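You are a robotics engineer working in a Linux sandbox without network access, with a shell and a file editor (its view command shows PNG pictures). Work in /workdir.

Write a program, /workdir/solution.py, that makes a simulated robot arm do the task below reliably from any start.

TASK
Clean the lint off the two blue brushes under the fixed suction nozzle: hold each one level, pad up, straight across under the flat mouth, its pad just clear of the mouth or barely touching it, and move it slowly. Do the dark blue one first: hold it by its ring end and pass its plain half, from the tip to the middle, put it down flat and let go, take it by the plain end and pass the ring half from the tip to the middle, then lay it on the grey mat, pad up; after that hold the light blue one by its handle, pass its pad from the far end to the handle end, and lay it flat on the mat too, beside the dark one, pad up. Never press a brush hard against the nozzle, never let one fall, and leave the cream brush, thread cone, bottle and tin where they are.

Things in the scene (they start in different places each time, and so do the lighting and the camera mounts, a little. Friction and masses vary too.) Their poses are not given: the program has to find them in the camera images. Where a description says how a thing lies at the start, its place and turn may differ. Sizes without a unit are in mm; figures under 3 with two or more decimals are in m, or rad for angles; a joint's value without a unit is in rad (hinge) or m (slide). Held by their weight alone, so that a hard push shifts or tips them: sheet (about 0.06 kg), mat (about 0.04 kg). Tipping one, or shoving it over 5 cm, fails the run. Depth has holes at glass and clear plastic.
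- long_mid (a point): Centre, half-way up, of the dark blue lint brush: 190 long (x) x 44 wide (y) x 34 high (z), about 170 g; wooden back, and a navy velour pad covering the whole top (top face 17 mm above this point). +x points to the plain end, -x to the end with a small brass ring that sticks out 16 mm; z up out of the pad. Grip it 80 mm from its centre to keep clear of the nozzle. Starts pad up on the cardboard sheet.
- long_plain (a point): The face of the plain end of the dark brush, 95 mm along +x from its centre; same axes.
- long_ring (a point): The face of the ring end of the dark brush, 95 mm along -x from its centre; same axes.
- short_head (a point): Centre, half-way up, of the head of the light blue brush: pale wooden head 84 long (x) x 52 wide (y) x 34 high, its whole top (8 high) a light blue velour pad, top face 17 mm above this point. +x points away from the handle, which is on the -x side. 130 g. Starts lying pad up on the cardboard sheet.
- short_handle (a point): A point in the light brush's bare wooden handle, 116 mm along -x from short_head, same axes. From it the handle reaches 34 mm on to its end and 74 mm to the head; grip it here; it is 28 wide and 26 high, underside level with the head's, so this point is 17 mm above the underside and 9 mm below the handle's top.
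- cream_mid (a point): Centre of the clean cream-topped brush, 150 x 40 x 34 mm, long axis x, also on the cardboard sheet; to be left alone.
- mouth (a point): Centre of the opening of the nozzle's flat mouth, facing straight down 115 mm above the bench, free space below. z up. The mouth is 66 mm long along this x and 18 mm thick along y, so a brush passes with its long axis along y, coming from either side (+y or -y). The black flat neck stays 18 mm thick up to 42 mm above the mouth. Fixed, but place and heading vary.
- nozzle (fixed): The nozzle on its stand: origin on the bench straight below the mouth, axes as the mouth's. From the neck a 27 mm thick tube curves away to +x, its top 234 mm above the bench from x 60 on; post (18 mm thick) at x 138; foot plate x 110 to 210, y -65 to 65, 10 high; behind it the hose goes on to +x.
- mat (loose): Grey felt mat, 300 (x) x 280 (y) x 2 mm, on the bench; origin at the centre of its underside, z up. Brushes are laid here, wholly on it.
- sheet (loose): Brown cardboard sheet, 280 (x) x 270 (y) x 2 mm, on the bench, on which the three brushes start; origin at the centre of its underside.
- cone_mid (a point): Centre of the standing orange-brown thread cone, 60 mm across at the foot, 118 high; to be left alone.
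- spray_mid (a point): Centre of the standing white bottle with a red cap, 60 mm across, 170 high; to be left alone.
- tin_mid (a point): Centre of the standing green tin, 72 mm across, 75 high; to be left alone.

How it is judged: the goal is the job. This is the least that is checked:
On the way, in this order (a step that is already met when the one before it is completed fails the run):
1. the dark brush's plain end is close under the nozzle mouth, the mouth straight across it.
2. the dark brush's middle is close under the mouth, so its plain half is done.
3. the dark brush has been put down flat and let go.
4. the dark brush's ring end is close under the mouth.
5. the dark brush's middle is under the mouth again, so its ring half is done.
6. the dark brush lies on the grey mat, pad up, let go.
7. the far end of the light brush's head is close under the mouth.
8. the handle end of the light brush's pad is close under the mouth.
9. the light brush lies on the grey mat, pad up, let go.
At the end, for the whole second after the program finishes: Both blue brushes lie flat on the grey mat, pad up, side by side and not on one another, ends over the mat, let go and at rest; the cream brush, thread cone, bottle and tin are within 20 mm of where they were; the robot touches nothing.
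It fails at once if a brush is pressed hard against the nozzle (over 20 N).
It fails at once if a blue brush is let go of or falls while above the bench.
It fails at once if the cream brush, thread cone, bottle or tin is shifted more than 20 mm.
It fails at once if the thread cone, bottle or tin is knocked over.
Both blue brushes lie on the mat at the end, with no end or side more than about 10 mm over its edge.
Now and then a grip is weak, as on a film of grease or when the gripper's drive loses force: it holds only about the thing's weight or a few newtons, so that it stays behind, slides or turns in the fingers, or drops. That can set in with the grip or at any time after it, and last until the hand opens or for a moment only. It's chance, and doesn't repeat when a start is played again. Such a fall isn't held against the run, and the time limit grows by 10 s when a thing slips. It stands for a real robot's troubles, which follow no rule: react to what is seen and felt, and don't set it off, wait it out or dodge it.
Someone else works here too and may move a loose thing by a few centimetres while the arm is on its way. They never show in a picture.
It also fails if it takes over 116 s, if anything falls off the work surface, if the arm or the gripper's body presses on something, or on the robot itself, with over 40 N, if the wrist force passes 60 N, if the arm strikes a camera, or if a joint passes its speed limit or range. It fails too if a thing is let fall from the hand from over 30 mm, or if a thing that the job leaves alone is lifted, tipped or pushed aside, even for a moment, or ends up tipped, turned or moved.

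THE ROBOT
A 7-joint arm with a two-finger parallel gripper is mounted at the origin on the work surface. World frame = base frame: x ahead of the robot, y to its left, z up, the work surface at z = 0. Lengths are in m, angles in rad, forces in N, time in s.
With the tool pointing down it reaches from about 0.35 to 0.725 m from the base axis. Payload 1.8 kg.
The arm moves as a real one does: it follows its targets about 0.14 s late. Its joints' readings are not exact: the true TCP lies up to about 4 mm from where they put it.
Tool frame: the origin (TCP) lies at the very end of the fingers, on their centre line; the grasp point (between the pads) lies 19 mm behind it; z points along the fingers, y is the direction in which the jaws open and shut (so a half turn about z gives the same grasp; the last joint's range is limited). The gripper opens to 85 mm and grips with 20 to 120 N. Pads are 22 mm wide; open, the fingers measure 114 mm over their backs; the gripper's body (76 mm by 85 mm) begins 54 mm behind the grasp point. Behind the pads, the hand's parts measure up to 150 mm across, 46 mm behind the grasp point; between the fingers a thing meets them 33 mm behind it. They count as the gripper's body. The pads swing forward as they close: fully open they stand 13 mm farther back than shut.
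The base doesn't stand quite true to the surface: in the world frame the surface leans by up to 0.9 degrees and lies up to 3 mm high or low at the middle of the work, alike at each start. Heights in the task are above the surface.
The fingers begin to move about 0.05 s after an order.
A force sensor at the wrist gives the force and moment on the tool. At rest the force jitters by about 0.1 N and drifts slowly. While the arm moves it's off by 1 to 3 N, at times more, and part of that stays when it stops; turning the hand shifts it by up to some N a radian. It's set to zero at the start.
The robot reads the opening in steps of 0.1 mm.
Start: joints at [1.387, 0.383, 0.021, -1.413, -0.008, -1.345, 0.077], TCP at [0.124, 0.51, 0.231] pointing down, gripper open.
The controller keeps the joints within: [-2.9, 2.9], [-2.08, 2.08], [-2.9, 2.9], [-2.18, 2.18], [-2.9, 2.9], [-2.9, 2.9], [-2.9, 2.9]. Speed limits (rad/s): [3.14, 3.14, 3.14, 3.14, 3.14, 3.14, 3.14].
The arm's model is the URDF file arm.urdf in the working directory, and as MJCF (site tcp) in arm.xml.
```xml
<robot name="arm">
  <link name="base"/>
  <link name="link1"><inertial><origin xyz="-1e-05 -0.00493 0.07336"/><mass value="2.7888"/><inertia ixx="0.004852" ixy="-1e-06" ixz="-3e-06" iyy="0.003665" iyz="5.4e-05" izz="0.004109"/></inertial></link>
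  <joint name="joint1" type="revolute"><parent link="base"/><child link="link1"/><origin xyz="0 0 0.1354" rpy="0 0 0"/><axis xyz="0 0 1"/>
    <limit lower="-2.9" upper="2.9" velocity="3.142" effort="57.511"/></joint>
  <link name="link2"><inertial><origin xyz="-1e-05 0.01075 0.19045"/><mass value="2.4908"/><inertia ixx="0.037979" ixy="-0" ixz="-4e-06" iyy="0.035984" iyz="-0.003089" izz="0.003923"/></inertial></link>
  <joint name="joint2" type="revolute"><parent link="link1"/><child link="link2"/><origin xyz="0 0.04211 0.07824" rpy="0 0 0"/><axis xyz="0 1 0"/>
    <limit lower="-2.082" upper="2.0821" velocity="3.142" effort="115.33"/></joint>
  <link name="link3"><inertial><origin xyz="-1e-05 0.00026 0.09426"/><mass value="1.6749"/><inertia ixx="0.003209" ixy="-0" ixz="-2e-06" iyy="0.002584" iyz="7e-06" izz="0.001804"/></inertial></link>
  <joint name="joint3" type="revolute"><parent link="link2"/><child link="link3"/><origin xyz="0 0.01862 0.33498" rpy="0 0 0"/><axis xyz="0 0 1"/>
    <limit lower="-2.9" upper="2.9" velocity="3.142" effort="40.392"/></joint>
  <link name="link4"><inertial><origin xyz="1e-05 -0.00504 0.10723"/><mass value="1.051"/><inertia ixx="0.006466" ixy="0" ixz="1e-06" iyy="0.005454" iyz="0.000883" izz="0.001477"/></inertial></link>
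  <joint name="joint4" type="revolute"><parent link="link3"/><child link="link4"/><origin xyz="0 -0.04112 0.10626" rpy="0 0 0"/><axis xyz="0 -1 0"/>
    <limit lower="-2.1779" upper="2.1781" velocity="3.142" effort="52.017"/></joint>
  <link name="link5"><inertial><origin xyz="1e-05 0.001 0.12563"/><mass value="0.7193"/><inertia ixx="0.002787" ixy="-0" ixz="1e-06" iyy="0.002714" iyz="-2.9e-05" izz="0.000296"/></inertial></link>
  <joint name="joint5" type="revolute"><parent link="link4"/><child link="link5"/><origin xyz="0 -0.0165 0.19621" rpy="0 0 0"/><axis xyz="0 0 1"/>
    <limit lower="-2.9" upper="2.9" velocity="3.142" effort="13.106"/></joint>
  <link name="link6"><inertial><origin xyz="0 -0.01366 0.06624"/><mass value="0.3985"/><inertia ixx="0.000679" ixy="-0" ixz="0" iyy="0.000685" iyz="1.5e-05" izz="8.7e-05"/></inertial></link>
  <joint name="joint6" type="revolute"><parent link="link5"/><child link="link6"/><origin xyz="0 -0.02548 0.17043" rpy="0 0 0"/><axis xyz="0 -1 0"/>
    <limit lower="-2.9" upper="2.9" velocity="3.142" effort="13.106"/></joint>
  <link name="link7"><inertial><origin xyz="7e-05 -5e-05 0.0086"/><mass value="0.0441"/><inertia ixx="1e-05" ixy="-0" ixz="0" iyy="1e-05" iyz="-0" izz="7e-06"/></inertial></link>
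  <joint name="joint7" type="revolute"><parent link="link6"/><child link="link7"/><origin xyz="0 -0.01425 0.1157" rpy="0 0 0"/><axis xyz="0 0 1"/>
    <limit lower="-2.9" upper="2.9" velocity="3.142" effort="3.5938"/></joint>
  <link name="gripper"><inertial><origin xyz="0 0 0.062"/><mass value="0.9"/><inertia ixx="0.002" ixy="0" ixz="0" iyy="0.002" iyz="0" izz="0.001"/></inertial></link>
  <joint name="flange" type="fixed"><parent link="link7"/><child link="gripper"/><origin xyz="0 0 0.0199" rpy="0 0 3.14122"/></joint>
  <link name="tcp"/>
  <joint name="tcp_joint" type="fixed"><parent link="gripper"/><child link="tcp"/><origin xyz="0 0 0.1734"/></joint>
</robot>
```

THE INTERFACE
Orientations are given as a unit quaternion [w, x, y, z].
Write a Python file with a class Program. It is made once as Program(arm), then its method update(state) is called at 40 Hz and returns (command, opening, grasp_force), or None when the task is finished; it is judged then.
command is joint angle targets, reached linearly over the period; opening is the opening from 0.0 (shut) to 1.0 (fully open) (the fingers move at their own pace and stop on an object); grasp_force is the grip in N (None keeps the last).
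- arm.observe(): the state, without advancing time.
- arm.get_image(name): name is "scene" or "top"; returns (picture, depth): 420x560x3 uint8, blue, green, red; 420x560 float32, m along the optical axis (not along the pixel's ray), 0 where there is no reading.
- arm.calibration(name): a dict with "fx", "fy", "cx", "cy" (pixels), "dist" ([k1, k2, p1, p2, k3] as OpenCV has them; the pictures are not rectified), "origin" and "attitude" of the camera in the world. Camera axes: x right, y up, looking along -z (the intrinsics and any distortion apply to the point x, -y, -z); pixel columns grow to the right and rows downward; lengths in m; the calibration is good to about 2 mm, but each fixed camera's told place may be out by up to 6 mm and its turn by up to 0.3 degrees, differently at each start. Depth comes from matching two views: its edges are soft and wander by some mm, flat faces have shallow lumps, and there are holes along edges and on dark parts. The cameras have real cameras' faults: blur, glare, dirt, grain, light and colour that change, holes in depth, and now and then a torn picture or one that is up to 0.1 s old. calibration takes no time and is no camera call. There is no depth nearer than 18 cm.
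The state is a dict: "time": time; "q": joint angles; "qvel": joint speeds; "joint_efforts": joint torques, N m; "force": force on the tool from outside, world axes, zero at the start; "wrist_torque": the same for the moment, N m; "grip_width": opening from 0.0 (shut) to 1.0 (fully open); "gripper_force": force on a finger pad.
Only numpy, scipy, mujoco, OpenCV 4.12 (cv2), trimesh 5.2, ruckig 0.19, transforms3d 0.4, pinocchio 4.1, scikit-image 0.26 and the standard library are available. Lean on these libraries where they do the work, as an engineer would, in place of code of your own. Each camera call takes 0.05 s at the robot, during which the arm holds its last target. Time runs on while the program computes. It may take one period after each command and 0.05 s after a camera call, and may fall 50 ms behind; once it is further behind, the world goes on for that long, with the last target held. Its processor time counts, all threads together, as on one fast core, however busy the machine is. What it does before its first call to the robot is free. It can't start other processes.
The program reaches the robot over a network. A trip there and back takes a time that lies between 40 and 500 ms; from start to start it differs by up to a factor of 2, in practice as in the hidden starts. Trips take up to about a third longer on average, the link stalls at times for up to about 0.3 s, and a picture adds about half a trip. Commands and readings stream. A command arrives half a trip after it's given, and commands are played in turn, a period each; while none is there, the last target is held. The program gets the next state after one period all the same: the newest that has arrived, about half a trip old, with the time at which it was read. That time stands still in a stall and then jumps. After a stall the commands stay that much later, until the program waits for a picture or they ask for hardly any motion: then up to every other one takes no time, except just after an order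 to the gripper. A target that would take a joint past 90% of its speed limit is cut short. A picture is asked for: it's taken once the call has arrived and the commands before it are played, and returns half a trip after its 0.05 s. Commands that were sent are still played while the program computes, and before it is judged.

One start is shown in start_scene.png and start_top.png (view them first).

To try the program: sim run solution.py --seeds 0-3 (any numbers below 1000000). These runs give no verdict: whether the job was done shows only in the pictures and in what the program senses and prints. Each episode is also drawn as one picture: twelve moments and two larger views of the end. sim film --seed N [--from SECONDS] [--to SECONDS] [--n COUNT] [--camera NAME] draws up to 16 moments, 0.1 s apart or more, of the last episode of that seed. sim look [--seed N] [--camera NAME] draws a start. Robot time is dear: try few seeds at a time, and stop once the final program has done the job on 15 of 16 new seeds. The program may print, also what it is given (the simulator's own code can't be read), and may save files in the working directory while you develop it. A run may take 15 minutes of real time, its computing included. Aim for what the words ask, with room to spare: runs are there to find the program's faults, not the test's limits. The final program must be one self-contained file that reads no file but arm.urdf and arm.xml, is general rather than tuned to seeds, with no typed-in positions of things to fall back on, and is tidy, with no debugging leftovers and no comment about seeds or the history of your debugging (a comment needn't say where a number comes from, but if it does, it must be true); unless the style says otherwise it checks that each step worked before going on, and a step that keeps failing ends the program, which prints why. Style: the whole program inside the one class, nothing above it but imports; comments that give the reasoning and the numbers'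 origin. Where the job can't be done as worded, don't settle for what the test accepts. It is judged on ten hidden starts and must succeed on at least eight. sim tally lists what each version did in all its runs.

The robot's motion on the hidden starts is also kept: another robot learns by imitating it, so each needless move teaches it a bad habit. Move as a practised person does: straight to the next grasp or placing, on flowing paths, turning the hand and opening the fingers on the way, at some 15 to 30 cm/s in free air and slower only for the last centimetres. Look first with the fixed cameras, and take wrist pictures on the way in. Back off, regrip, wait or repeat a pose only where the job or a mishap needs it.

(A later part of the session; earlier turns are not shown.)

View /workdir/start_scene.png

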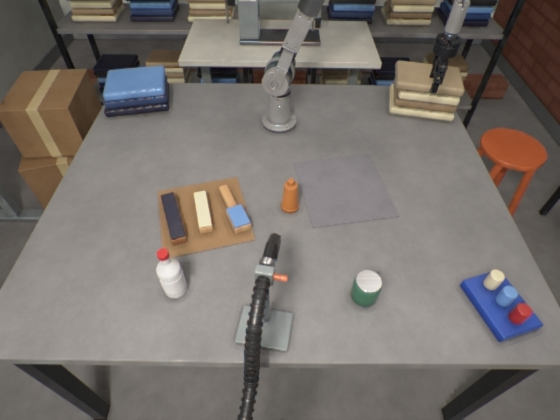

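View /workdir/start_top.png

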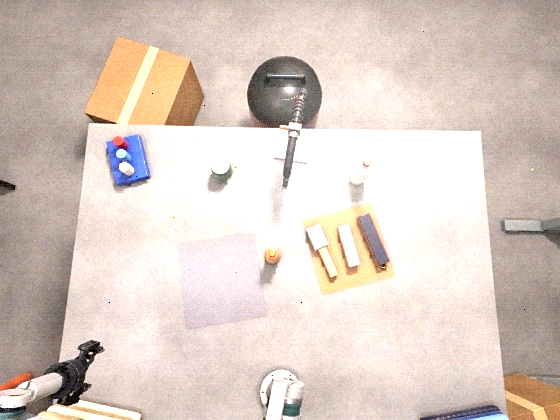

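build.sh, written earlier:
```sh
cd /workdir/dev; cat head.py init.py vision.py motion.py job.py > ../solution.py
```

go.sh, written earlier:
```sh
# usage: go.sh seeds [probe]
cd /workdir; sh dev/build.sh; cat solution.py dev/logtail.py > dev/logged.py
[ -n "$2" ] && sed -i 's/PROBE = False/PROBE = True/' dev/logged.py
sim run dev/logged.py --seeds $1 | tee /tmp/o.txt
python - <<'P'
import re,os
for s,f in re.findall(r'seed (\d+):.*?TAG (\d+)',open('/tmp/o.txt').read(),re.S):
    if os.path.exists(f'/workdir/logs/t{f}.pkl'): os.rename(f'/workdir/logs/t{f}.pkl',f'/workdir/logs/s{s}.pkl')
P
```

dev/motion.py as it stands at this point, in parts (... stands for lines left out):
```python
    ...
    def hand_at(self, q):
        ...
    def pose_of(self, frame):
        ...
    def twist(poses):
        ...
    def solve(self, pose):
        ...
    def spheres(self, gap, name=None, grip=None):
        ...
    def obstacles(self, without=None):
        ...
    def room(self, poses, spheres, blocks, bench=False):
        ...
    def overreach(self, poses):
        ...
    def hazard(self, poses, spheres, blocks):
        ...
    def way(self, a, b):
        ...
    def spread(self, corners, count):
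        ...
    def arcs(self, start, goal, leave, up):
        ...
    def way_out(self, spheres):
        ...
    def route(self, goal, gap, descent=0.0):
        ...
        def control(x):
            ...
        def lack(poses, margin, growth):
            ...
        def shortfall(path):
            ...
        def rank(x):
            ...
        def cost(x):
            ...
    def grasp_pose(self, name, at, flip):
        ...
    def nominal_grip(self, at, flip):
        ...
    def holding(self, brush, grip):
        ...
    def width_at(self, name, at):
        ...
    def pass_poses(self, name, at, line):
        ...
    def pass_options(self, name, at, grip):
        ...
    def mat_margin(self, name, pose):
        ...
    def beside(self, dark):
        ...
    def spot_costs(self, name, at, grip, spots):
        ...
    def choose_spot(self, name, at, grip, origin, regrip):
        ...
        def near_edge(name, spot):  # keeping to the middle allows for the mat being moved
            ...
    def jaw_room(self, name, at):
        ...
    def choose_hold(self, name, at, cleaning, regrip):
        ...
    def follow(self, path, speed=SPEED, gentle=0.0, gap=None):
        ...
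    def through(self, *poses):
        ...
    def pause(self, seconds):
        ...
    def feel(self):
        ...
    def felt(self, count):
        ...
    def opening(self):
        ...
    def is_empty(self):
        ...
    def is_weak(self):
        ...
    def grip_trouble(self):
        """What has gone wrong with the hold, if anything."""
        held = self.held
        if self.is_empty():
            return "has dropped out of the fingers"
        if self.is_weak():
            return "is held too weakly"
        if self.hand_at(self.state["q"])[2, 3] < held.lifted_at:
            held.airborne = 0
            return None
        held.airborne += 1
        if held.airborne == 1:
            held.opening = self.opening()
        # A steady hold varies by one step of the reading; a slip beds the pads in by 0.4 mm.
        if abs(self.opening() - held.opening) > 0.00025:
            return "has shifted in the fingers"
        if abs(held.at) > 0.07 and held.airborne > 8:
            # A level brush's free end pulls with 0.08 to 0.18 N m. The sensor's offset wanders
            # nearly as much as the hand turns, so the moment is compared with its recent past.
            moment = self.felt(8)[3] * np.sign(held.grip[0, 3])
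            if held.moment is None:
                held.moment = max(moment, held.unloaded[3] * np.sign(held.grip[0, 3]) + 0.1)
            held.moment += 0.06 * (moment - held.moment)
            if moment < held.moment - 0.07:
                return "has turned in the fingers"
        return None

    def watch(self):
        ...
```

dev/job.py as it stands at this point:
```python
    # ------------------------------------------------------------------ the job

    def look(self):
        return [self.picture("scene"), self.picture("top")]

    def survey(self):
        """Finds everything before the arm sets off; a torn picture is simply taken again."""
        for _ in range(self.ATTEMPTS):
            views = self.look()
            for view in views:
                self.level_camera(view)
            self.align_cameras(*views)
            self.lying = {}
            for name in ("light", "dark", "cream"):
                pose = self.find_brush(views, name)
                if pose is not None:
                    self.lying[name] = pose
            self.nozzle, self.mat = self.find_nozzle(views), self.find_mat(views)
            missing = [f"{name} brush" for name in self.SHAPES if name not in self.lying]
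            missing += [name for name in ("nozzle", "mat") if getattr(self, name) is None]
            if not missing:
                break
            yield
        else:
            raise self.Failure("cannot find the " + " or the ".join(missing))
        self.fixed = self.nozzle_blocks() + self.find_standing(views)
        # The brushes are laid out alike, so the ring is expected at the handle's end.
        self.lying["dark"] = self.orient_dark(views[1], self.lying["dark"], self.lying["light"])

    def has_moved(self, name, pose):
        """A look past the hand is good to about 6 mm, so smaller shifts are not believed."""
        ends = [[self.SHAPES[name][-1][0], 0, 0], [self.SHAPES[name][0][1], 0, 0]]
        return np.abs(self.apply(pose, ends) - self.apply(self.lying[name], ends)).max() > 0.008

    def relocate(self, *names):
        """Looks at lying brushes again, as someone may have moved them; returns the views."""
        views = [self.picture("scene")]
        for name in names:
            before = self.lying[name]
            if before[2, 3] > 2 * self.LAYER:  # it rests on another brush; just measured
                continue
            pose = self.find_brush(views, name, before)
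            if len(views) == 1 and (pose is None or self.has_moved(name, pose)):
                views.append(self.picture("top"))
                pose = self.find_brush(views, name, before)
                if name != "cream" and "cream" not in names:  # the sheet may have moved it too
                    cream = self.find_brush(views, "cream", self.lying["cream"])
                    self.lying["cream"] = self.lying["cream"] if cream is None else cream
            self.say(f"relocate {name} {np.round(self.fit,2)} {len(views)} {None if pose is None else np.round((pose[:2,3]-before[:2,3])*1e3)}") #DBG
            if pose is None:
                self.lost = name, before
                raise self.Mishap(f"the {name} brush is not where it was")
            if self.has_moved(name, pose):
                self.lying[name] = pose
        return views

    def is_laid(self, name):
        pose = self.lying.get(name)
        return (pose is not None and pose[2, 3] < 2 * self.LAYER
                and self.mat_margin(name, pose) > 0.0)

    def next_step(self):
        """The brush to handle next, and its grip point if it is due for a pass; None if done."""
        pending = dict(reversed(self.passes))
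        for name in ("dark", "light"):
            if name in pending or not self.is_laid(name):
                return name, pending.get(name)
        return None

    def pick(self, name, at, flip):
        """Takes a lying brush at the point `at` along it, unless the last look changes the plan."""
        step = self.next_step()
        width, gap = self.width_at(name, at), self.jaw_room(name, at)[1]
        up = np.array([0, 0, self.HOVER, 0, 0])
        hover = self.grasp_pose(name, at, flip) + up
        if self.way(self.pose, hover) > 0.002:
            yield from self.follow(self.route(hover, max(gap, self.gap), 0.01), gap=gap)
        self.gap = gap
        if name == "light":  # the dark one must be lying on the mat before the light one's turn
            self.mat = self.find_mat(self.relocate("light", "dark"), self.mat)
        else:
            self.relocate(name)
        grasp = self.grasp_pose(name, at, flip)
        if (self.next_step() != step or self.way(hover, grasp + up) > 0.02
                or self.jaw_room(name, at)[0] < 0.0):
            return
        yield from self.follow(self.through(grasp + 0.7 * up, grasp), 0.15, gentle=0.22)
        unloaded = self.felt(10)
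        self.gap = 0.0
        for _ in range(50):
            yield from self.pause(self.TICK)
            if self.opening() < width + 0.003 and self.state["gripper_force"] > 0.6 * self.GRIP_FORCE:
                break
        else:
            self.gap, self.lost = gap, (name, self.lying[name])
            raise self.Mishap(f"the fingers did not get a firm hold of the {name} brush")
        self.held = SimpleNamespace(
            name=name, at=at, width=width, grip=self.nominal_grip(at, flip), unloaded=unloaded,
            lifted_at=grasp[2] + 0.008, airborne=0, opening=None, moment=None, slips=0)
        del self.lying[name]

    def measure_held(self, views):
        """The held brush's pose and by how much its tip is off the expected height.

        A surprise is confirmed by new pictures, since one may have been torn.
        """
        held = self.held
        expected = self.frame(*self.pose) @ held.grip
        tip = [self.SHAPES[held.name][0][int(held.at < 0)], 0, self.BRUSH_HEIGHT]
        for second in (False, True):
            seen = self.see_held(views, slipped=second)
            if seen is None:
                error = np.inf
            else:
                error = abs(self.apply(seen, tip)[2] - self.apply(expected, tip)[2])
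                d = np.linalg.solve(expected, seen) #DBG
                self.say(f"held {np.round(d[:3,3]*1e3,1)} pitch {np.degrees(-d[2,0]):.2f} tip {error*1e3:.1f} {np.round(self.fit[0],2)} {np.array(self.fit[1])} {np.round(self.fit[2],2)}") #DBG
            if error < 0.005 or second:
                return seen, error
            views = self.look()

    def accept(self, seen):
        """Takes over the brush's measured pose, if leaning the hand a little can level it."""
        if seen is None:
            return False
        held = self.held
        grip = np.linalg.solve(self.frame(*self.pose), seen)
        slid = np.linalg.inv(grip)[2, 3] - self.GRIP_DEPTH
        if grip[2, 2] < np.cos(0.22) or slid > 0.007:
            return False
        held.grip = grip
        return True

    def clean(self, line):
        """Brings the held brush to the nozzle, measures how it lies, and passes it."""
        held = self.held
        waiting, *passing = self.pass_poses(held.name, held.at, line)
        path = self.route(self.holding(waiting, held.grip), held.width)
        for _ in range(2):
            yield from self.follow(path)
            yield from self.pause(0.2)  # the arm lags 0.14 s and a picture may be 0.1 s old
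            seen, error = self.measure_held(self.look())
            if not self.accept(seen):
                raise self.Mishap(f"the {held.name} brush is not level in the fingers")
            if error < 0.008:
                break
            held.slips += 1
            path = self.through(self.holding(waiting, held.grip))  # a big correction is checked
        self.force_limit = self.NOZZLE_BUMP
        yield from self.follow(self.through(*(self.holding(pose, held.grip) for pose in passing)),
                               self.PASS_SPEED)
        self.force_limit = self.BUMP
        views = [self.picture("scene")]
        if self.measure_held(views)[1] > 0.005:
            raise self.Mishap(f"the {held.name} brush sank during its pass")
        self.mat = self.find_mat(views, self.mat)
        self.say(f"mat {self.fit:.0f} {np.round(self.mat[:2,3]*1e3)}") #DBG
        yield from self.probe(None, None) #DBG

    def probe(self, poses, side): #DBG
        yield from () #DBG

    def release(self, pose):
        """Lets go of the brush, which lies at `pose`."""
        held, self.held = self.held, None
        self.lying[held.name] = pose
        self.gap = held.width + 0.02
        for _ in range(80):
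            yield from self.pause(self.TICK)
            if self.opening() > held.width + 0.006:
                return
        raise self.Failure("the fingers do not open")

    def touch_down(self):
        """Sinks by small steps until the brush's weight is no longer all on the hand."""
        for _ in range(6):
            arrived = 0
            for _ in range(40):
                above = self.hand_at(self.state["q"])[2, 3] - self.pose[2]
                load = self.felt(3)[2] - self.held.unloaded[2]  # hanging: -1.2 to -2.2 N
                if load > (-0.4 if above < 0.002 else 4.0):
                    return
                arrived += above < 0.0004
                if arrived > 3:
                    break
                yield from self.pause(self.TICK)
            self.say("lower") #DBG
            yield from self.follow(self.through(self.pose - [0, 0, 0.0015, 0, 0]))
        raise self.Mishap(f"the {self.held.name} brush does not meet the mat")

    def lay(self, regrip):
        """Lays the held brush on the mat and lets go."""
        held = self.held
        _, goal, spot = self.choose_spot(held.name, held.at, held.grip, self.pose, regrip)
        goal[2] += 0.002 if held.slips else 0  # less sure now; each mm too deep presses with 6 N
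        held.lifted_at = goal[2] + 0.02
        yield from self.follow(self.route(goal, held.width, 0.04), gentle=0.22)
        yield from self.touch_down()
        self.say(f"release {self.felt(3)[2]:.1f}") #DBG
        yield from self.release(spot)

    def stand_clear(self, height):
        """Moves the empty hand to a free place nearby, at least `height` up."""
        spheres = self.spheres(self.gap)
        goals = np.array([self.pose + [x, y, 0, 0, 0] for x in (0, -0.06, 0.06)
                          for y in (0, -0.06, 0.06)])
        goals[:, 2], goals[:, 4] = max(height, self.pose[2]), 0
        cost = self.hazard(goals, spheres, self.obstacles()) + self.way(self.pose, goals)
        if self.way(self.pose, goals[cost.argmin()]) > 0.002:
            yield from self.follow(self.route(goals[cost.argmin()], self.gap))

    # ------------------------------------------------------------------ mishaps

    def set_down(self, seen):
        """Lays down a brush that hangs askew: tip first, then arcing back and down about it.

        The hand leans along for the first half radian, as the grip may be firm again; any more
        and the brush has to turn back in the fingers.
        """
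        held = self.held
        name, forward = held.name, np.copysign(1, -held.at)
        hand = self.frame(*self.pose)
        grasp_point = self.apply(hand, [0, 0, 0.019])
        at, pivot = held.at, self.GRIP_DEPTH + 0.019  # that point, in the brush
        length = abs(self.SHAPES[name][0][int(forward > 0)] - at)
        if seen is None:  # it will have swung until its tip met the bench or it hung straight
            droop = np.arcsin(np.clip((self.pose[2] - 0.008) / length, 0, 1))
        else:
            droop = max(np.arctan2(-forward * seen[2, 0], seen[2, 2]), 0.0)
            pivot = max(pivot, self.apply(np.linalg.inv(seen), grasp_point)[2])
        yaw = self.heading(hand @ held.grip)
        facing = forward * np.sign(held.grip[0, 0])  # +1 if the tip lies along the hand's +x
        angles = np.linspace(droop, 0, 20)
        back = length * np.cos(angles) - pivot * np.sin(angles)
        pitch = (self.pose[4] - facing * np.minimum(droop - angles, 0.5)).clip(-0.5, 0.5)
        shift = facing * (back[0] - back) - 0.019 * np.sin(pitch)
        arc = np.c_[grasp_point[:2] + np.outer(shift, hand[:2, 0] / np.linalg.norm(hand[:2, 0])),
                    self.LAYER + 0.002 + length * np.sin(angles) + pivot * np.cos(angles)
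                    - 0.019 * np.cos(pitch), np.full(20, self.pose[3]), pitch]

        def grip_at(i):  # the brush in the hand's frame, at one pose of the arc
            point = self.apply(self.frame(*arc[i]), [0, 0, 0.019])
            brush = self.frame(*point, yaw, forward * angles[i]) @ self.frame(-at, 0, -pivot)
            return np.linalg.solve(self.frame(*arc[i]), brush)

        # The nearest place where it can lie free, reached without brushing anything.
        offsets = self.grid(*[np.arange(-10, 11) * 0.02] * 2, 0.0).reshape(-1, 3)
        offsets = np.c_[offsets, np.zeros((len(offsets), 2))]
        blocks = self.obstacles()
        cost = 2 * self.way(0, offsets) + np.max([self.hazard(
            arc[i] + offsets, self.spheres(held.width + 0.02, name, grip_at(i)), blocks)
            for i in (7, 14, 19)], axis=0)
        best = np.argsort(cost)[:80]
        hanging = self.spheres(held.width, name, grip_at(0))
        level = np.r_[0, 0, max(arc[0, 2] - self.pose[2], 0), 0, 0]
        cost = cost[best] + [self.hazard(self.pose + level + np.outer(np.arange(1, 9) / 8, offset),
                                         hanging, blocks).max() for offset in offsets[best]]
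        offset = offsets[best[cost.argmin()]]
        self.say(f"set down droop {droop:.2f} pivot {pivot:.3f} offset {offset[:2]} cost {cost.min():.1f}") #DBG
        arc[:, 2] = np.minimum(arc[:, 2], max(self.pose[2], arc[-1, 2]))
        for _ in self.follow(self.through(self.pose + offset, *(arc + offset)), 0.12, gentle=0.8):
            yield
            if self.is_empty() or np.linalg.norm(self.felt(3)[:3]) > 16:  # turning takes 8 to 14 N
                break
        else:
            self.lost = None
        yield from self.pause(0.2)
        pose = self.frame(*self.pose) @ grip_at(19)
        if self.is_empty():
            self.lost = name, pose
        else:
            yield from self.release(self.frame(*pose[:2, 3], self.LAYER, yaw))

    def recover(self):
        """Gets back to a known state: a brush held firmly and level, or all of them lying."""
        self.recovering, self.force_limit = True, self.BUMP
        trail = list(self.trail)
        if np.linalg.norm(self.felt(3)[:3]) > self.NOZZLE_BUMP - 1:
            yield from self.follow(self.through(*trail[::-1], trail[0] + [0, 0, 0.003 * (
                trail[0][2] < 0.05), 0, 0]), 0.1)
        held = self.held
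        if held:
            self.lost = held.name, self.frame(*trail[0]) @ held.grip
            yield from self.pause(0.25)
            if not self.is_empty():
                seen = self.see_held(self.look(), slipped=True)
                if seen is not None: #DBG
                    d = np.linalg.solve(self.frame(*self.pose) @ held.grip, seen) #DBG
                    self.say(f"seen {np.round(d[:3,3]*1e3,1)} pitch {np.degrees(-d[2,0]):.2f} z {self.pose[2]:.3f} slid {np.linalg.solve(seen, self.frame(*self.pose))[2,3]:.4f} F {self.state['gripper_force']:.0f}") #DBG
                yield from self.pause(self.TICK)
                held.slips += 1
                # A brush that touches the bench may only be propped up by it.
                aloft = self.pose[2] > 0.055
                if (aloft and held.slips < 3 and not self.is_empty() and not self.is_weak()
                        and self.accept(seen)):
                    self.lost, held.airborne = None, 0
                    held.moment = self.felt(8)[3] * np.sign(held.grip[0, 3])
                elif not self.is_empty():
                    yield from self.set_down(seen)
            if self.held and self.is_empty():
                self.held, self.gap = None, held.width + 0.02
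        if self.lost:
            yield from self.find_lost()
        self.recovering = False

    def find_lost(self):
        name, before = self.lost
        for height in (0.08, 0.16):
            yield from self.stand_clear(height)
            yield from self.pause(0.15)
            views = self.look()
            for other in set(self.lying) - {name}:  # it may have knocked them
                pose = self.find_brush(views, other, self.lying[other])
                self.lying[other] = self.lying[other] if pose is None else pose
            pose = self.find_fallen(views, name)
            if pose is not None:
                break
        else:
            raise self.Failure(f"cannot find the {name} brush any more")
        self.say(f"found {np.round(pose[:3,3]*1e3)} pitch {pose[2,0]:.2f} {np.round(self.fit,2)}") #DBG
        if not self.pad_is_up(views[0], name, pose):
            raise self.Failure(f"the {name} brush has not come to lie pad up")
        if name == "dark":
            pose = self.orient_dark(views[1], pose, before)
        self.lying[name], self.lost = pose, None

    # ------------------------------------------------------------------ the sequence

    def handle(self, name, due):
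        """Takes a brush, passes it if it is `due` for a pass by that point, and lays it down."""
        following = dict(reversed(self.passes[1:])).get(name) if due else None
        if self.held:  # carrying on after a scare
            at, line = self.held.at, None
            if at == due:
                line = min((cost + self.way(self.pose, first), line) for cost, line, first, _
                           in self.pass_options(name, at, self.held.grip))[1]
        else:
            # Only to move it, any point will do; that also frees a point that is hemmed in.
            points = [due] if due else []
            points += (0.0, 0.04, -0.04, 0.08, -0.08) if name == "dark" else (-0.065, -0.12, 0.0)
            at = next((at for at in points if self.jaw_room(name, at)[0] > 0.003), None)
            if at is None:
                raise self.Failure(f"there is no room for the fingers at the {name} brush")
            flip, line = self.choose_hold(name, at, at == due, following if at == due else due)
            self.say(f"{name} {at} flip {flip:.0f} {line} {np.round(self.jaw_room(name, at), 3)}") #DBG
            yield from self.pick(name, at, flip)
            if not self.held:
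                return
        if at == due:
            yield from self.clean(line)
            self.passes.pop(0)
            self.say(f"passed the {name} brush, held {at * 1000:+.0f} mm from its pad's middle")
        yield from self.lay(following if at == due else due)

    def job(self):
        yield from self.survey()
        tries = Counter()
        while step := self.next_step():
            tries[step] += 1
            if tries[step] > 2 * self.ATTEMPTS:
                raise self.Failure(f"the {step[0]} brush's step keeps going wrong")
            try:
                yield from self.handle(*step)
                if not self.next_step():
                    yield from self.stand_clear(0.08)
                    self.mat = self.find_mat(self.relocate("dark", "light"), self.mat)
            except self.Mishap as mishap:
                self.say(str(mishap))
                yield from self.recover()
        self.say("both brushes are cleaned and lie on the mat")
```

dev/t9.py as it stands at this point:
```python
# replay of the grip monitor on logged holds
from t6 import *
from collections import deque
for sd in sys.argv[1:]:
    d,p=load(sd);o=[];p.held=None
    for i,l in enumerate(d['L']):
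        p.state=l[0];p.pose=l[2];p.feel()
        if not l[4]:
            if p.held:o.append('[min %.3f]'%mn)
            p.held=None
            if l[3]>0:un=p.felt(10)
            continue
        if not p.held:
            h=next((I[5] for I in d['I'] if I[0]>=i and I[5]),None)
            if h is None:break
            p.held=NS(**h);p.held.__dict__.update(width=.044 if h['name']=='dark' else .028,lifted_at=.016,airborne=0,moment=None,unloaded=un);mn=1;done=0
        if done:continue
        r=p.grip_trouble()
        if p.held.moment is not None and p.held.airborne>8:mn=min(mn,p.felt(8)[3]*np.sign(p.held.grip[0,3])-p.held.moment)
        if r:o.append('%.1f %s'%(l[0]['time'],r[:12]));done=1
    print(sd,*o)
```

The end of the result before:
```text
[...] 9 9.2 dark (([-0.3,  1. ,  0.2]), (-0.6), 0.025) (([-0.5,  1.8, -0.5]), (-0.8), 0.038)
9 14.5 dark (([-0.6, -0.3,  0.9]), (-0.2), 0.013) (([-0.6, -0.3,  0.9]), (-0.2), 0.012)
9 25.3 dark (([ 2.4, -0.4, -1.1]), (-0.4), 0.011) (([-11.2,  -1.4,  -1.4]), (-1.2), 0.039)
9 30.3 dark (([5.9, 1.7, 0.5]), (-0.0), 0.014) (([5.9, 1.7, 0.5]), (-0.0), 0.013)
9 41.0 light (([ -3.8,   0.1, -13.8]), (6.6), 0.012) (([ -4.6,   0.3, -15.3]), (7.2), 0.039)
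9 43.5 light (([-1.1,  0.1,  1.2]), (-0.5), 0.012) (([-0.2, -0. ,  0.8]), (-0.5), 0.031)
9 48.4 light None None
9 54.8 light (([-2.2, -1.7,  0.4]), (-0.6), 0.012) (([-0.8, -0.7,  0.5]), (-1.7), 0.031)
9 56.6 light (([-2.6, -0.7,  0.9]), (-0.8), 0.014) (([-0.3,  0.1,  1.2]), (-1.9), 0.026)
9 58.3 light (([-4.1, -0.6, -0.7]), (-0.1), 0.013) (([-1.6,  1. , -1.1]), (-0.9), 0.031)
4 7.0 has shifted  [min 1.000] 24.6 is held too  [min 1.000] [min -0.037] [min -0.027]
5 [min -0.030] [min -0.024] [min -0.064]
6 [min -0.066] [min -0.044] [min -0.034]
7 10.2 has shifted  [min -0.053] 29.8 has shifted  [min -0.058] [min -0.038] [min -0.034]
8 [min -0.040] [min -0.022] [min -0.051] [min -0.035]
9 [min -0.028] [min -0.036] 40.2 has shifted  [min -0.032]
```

```bash
cd /workdir/dev; python - <<'E'
s=open('motion.py').read()
s=s.replace('''            held.moment += 0.06 * (moment - held.moment)
            if moment < held.moment - 0.07:
                return "has turned in the fingers"
''','''            if moment > held.moment - 0.055:
                held.moment += 0.06 * (moment - held.moment)
                held.slack = 0
            elif held.slack > 8:  # longer than the jolts of a move last
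                return "has turned in the fingers"
            else:
                held.slack += 1
''').replace("np.sign(held.grip[0, 3]) + 0.1)","np.sign(held.grip[0, 3]) + 0.09)")
open('motion.py','w').write(s)
E
sed -i 's/moment=None, slips=0/moment=None, slack=0, slips=0/' job.py; sed -i 's/moment=None,unloaded=un/moment=None,slack=0,unloaded=un/; s/mn=min(mn,p.felt(8).*/mn=min(mn,-p.held.slack)/' t9.py; sh build.sh; python t9.py 4 5 6 7 8 9;  sh go.sh 10-15 | grep -v -e TAG -e drawn -e passed -e printed
```

```text
4 7.0 has shifted  [min 1.000] 24.6 is held too  [min 1.000] [min 0.000] [min 0.000]
5 [min 0.000] [min 0.000] [min -3.000]
6 [min -3.000] [min 0.000] [min 0.000]
7 10.2 has shifted  [min -1.000] 29.8 has shifted  [min -1.000] [min 0.000] [min 0.000]
8 [min 0.000] [min 0.000] [min 0.000] [min 0.000]
9 [min 0.000] [min 0.000] 40.2 has shifted  [min 0.000]
seed 10: ran (51.62 s, 0.83 s of it while the program computed)
  peaks (forces smoothed over 0.04 s; joint_speed as a share of its limit): {'wrist_N': 8.47, 'joint_speed': 0.5}
       0.0 s  dark -0.08 flip 0 (1, 0.028, 0.0) [0.013 0.07 ]
       3.4 s  relocate dark [0.95 0.81] 1 [ 2. -0.]
       7.4 s  held [1.1 1.3 0.5] pitch -0.10 tip 0.7 0.96 [ 0.1 -0. ] [0.99 0.81]
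      12.6 s  held [-6.7 -0.9 -1.5] pitch 0.68 tip 2.7 0.92 [-0.] [0.64]
      12.6 s  mat 316 [ 410. -234.]
      17.0 s  release 0.5
      17.4 s  dark 0.08 flip 0 (-1, 0.028, 0.0) [0.013 0.07 ]
      19.0 s  relocate dark [0.97 0.66] 1 [-1.  1.]
      22.6 s  held [ 0.1 -0.3 -2. ] pitch -0.76 tip 3.3 0.95 [-0.1 -0.1] [0.91 0.68]
      27.8 s  held [ 0.2 -1.6  1.3] pitch 0.70 tip 2.5 0.98 [0.1] [0.65]
      27.8 s  mat 302 [ 410. -234.]
      31.2 s  lower
      31.6 s  release -0.7
      31.9 s  light -0.12 flip 0 (-1, 0.028, 0.0) [0.013 0.054]
      35.0 s  relocate light [0.95 0.8 ] 1 [ 1. -0.]
      35.0 s  relocate dark [0.96 0.76] 1 [-0.  3.]
      39.7 s  held [-0.2  0.4 -1.7] pitch 0.47 tip 2.1 0.88 [-1.2  1.1] [0.78 0.89]
      44.5 s  held [-1.6  1.2  1.9] pitch -0.08 tip 2.0 0.96 [0.] [0.86]
      44.5 s  mat 295 [ 410. -234.]
      47.6 s  release 1.0
      49.0 s  relocate dark [0.95 0.75] 1 [-0.  3.]
      49.0 s  relocate light [0.83 0.72] 1 [4. 2.]
      49.0 s  both brushes are cleaned and lie on the mat
    END moved [1, 1, 1, 1, 1] cream [-1. -0. -0.] margins {'dark': 45, 'light': 44}
seed 11: ran (56.4 s, 1.47 s of it while the program computed)
  peaks (forces smoothed over 0.04 s; joint_speed as a share of its limit): {'wrist_N': 11.56, 'joint_speed': 0.45}
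       0.0 s  dark -0.08 flip 3 (1, 0.028, 0.0) [0.013 0.07 ]
       3.9 s  relocate dark [0.97 0.82] 1 [-1.  1.]
       7.9 s  held [ 2.4 -3.7 -1.8] pitch 0.51 tip 2.6 0.9 [ 0.9 -0.6] [0.83 0.87]
      13.1 s  held [-1.1  0.5  1.1] pitch 0.04 tip 1.0 0.93 [0.2] [0.56]
      13.1 s  mat 490 [ 417. -326.]
      17.9 s  lower
      18.2 s  release -0.0
      18.7 s  dark 0.08 flip 3 (-1, 0.028, 0.0) [0.013 0.07 ]
      20.4 s  relocate dark [0.96 0.74] 1 [ 4. -1.]
      24.5 s  held [ 0.3 -2.6 -0.8] pitch -0.97 tip 2.4 0.96 [0.  0.2] [0.95 0.69]
      29.7 s  held [1.3 0.5 0.5] pitch 1.53 tip 3.1 0.95 [-0.3] [0.56]
      29.7 s  mat 504 [ 417. -326.]
      33.3 s  release -0.3
      33.7 s  light -0.12 flip 0 (1, 0.028, 0.0) [0.013 0.054]
      37.3 s  relocate light [0.94 0.83] 1 [2. 1.]
      37.3 s  relocate dark [0.96 0.85] 2 [-3. -5.]
      41.9 s  held [ 5.8  0.2 -0.5] pitch 0.21 tip 0.7 0.91 [ 1.  -0.7] [0.65 0.83]
      46.6 s  held [-3.4 -1.9  0. ] pitch 0.51 tip 0.4 0.9 [0.2] [0.94]
      46.6 s  mat 462 [ 417. -326.]
      51.8 s  release 0.3
      53.2 s  relocate dark [0.96 0.85] 2 [-2. -6.]
      53.2 s  relocate light [0.92 0.83] 2 [-2.  5.]
      53.2 s  both brushes are cleaned and lie on the mat
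    END moved [0, 1, 1, 1, 1] cream [-1. -1. -0.] margins {'dark': 53, 'light': 54}
seed 12: ran (58.3 s, 1.28 s of it while the program computed)
  peaks (forces smoothed over 0.04 s; joint_speed as a share of its limit): {'wrist_N': 8.66, 'joint_speed': 0.52}
       0.0 s  dark -0.08 flip 0 (-1, 0.028, 0.0) [0.013 0.07 ]
       5.1 s  relocate dark [0.97 0.82] 1 [ 2. -0.]
       9.5 s  held [3.  5.6 0.1] pitch -0.61 tip 1.2 0.97 [ 0.  -0.2] [0.93 0.67]
      14.7 s  held [-0.6 -0.3 -0.4] pitch 1.51 tip 2.9 0.94 [0.1] [0.59]
      14.7 s  mat 221 [475. 315.]
      19.5 s  release -0.6
      19.9 s  dark 0.08 flip 0 (-1, 0.028, 0.0) [0.013 0.07 ]
      21.5 s  relocate dark [0.99 0.38] 1 [-3. -5.]
      27.6 s  held [ 1.6 -7.1 -0.7] pitch 0.32 tip 0.2 0.97 [ 0.2 -0.3] [0.98 0.47]
      32.9 s  held [ 1.9 -0.1 -1. ] pitch -1.63 tip 3.7 0.96 [0.1] [0.54]
      32.9 s  mat 238 [475. 315.]
      37.4 s  release -0.4
      37.8 s  light -0.12 flip 3 (-1, 0.028, 0.0) [0.013 0.054]
      41.0 s  relocate light [0.93 0.81] 1 [2. 0.]
      41.0 s  relocate dark [0.97 0.76] 1 [ 4. -1.]
      45.2 s  held [6.2 5.  0.9] pitch -0.16 tip 1.0 0.93 [ 1.2 -1. ] [0.99 0.91]
      49.9 s  held [-1.1 -2.3 -0.4] pitch 0.40 tip 0.7 0.91 [-0.1] [0.37]
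      49.9 s  mat 222 [475. 315.]
      54.4 s  release 0.2
      55.8 s  relocate dark [0.96 0.76] 1 [ 5. -2.]
      55.8 s  relocate light [0.93 0.75] 1 [ 5. -1.]
      55.8 s  both brushes are cleaned and lie on the mat
    END moved [1, 2, 2, 2, 0] cream [ 0.  1. -1.] margins {'dark': 45, 'light': 44}
seed 13: ran (58.71 s, 1.09 s of it while the program computed)
  peaks (forces smoothed over 0.04 s; joint_speed as a share of its limit): {'wrist_N': 8.92, 'joint_speed': 0.48}; upsets: ['mat was moved 32 mm at 17.2 s']
       0.0 s  dark -0.08 flip 0 (-1, 0.028, 0.0) [0.013 0.07 ]
       5.3 s  relocate dark [0.98 0.81] 1 [-1.  0.]
       9.5 s  held [ 4.9  5.3 -0.4] pitch 0.13 tip 0.7 0.95 [ 0.7 -0.6] [0.94 0.68]
      14.5 s  held [ 2.2 -0.9  0.1] pitch 0.50 tip 0.7 0.98 [-0.1] [0.49]
      14.5 s  mat 530 [396. 314.]
      18.7 s  lower
      19.0 s  release -0.3
      19.3 s  dark 0.08 flip 0 (1, 0.028, 0.0) [0.013 0.07 ]
      21.0 s  relocate dark [0.97 0.66] 1 [4. 3.]
      24.7 s  held [ 2.9  1.3 -0.5] pitch -0.60 tip 1.5 0.96 [ 1.6 -0.6] [0.77 0.79]
      30.0 s  held [ 4.8  3.2 -1.3] pitch -0.75 tip 2.6 0.97 [0.1] [0.54]
      30.0 s  mat 145 [378. 290.]
      33.0 s  release 0.2
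      33.3 s  light -0.12 flip 0 (1, 0.028, 0.0) [0.013 0.054]
      36.3 s  relocate light [0.92 0.82] 1 [2. 2.]
      36.3 s  relocate dark [0.92 0.75] 1 [ 2. -1.]
      41.0 s  held [ 5.  -4.8 -3.3] pitch 1.75 tip 4.6 0.94 [ 0.3 -0.2] [0.46 0.94]
      45.0 s  the light brush has turned in the fingers
      45.3 s  seen [-3.2 -2.4  2. ] pitch -0.02 z 0.083 slid 0.0035 F 98
      47.2 s  held [ 3.1  3.  -0.9] pitch 0.07 tip 0.9 0.91 [-0.  -0.3] [0.46 0.74]
      52.0 s  held [-5.8 -2.5  1.4] pitch -1.03 tip 2.2 0.93 [-0.1] [0.97]
      52.0 s  mat 247 [378. 290.]
      55.0 s  release -0.4
      56.3 s  relocate dark [0.97 0.74] 1 [ 3. -0.]
      56.3 s  relocate light [0.93 0.71] 1 [3. 2.]
      56.3 s  both brushes are cleaned and lie on the mat
    END moved [1, 1, 3, 3, 1] cream [-1.  0. -0.] margins {'dark': 45, 'light': 44}
seed 14: ran (53.13 s, 0.86 s of it while the program computed)
  peaks (forces smoothed over 0.04 s; joint_speed as a share of its limit): {'wrist_N': 8.71, 'joint_speed': 0.47}
       0.0 s  dark -0.08 flip 0 (-1, 0.028, 0.0) [0.013 0.07 ]
       5.6 s  relocate dark [0.98 0.8 ] 1 [2. 1.]
       9.4 s  held [ 1.7  4.3 -0.6] pitch 0.08 tip 0.8 0.93 [ 0.7 -0.7] [0.81 0.78]
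      14.7 s  held [ 2.1  1.  -0.2] pitch 0.49 tip 1.0 0.96 [0.1] [0.6]
      14.7 s  mat 277 [408. 190.]
      18.4 s  lower
      18.8 s  release -0.4
      19.2 s  dark 0.08 flip 0 (1, 0.004, 0.0) [0.013 0.07 ]
      21.0 s  relocate dark [0.97 0.71] 1 [2. 7.]
      25.2 s  held [ 2.7  3.9 -1.3] pitch -0.69 tip 2.4 0.98 [ 0.7 -0.6] [0.98 0.75]
      29.9 s  held [ 2.1 -0.2 -0.4] pitch 0.33 tip 0.2 0.96 [-0.2] [0.48]
      29.9 s  mat 50 [408. 190.]
      33.5 s  release -0.2
      33.9 s  light -0.12 flip 0 (-1, 0.028, 0.0) [0.013 0.054]
      36.1 s  relocate light [0.95 0.81] 1 [-1.  0.]
      36.1 s  relocate dark [0.97 0.81] 1 [-3. -4.]
      40.0 s  held [ 3.   2.7 -0.1] pitch -0.26 tip 0.1 0.89 [ 0.3 -0.1] [0.67 0.85]
      44.9 s  held [-1.3  1.6 -0.2] pitch 0.01 tip 0.2 0.97 [-0.] [1.]
      44.9 s  mat 284 [408. 190.]
      49.0 s  release -0.4
      50.5 s  relocate dark [0.99 0.78] 1 [-2. -3.]
      50.5 s  relocate light [0.92 0.79] 1 [-3. -3.]
      50.5 s  both brushes are cleaned and lie on the mat
    END moved [0, 1, 1, 1, 1] cream [-1. -2. -0.] margins {'dark': 55, 'light': 54}
seed 15: ran (54.48 s, 1.02 s of it while the program computed)
  peaks (forces smoothed over 0.04 s; joint_speed as a share of its limit): {'wrist_N': 8.47, 'joint_speed': 0.46}
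       0.0 s  dark -0.08 flip 0 (-1, 0.004, -0.005) [0.013 0.07 ]
       3.9 s  relocate dark [0.99 0.84] 1 [-1. -0.]
       9.2 s  held [-5.3  3.1 -0.4] pitch -0.51 tip 0.5 0.95 [ 0.2 -0.4] [0.98 0.57]
      14.4 s  held [-2.3 -1.2 -0.1] pitch -0.38 tip 0.5 0.98 [-0.2] [0.59]
      14.4 s  mat 205 [ 454. -185.]
      18.3 s  release 0.3
      18.7 s  dark 0.08 flip 0 (-1, 0.004, -0.005) [0.013 0.07 ]
      20.4 s  relocate dark [1.   0.41] 1 [ 1. -1.]
      24.6 s  held [ 4.9 -3.7 -1.2] pitch -0.14 tip 1.4 0.87 [ 0.4 -0.6] [0.98 0.57]
      29.5 s  held [ 2.3  0.8 -0.1] pitch 0.30 tip 0.4 0.98 [-0.4] [0.57]
      29.5 s  mat 216 [ 454. -185.]
      33.0 s  lower
      33.5 s  release 0.1
      34.0 s  light -0.12 flip 0 (-1, 0.004, -0.005) [0.013 0.054]
      36.2 s  relocate light [0.94 0.81] 1 [ 2. -0.]
      36.2 s  relocate dark [0.95 0.83] 1 [-0.  3.]
      41.8 s  held [-3.1  1.2 -0.7] pitch 0.11 tip 0.8 0.9 [-0.3  0.1] [0.99 0.77]
      46.1 s  held [-2.   1.4  0.7] pitch -0.20 tip 0.9 0.92 [-0.1] [0.39]
      46.1 s  mat 181 [ 454. -185.]
      50.1 s  release 0.9
      51.6 s  relocate dark [0.99 0.81] 1 [1. 3.]
      51.6 s  relocate light [0.95 0.82] 1 [ 2. -0.]
      51.6 s  both brushes are cleaned and lie on the mat
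    END moved [1, 1, 1, 1, 1] cream [-1.  0. -0.] margins {'dark': 55, 'light': 54}
6 run
```

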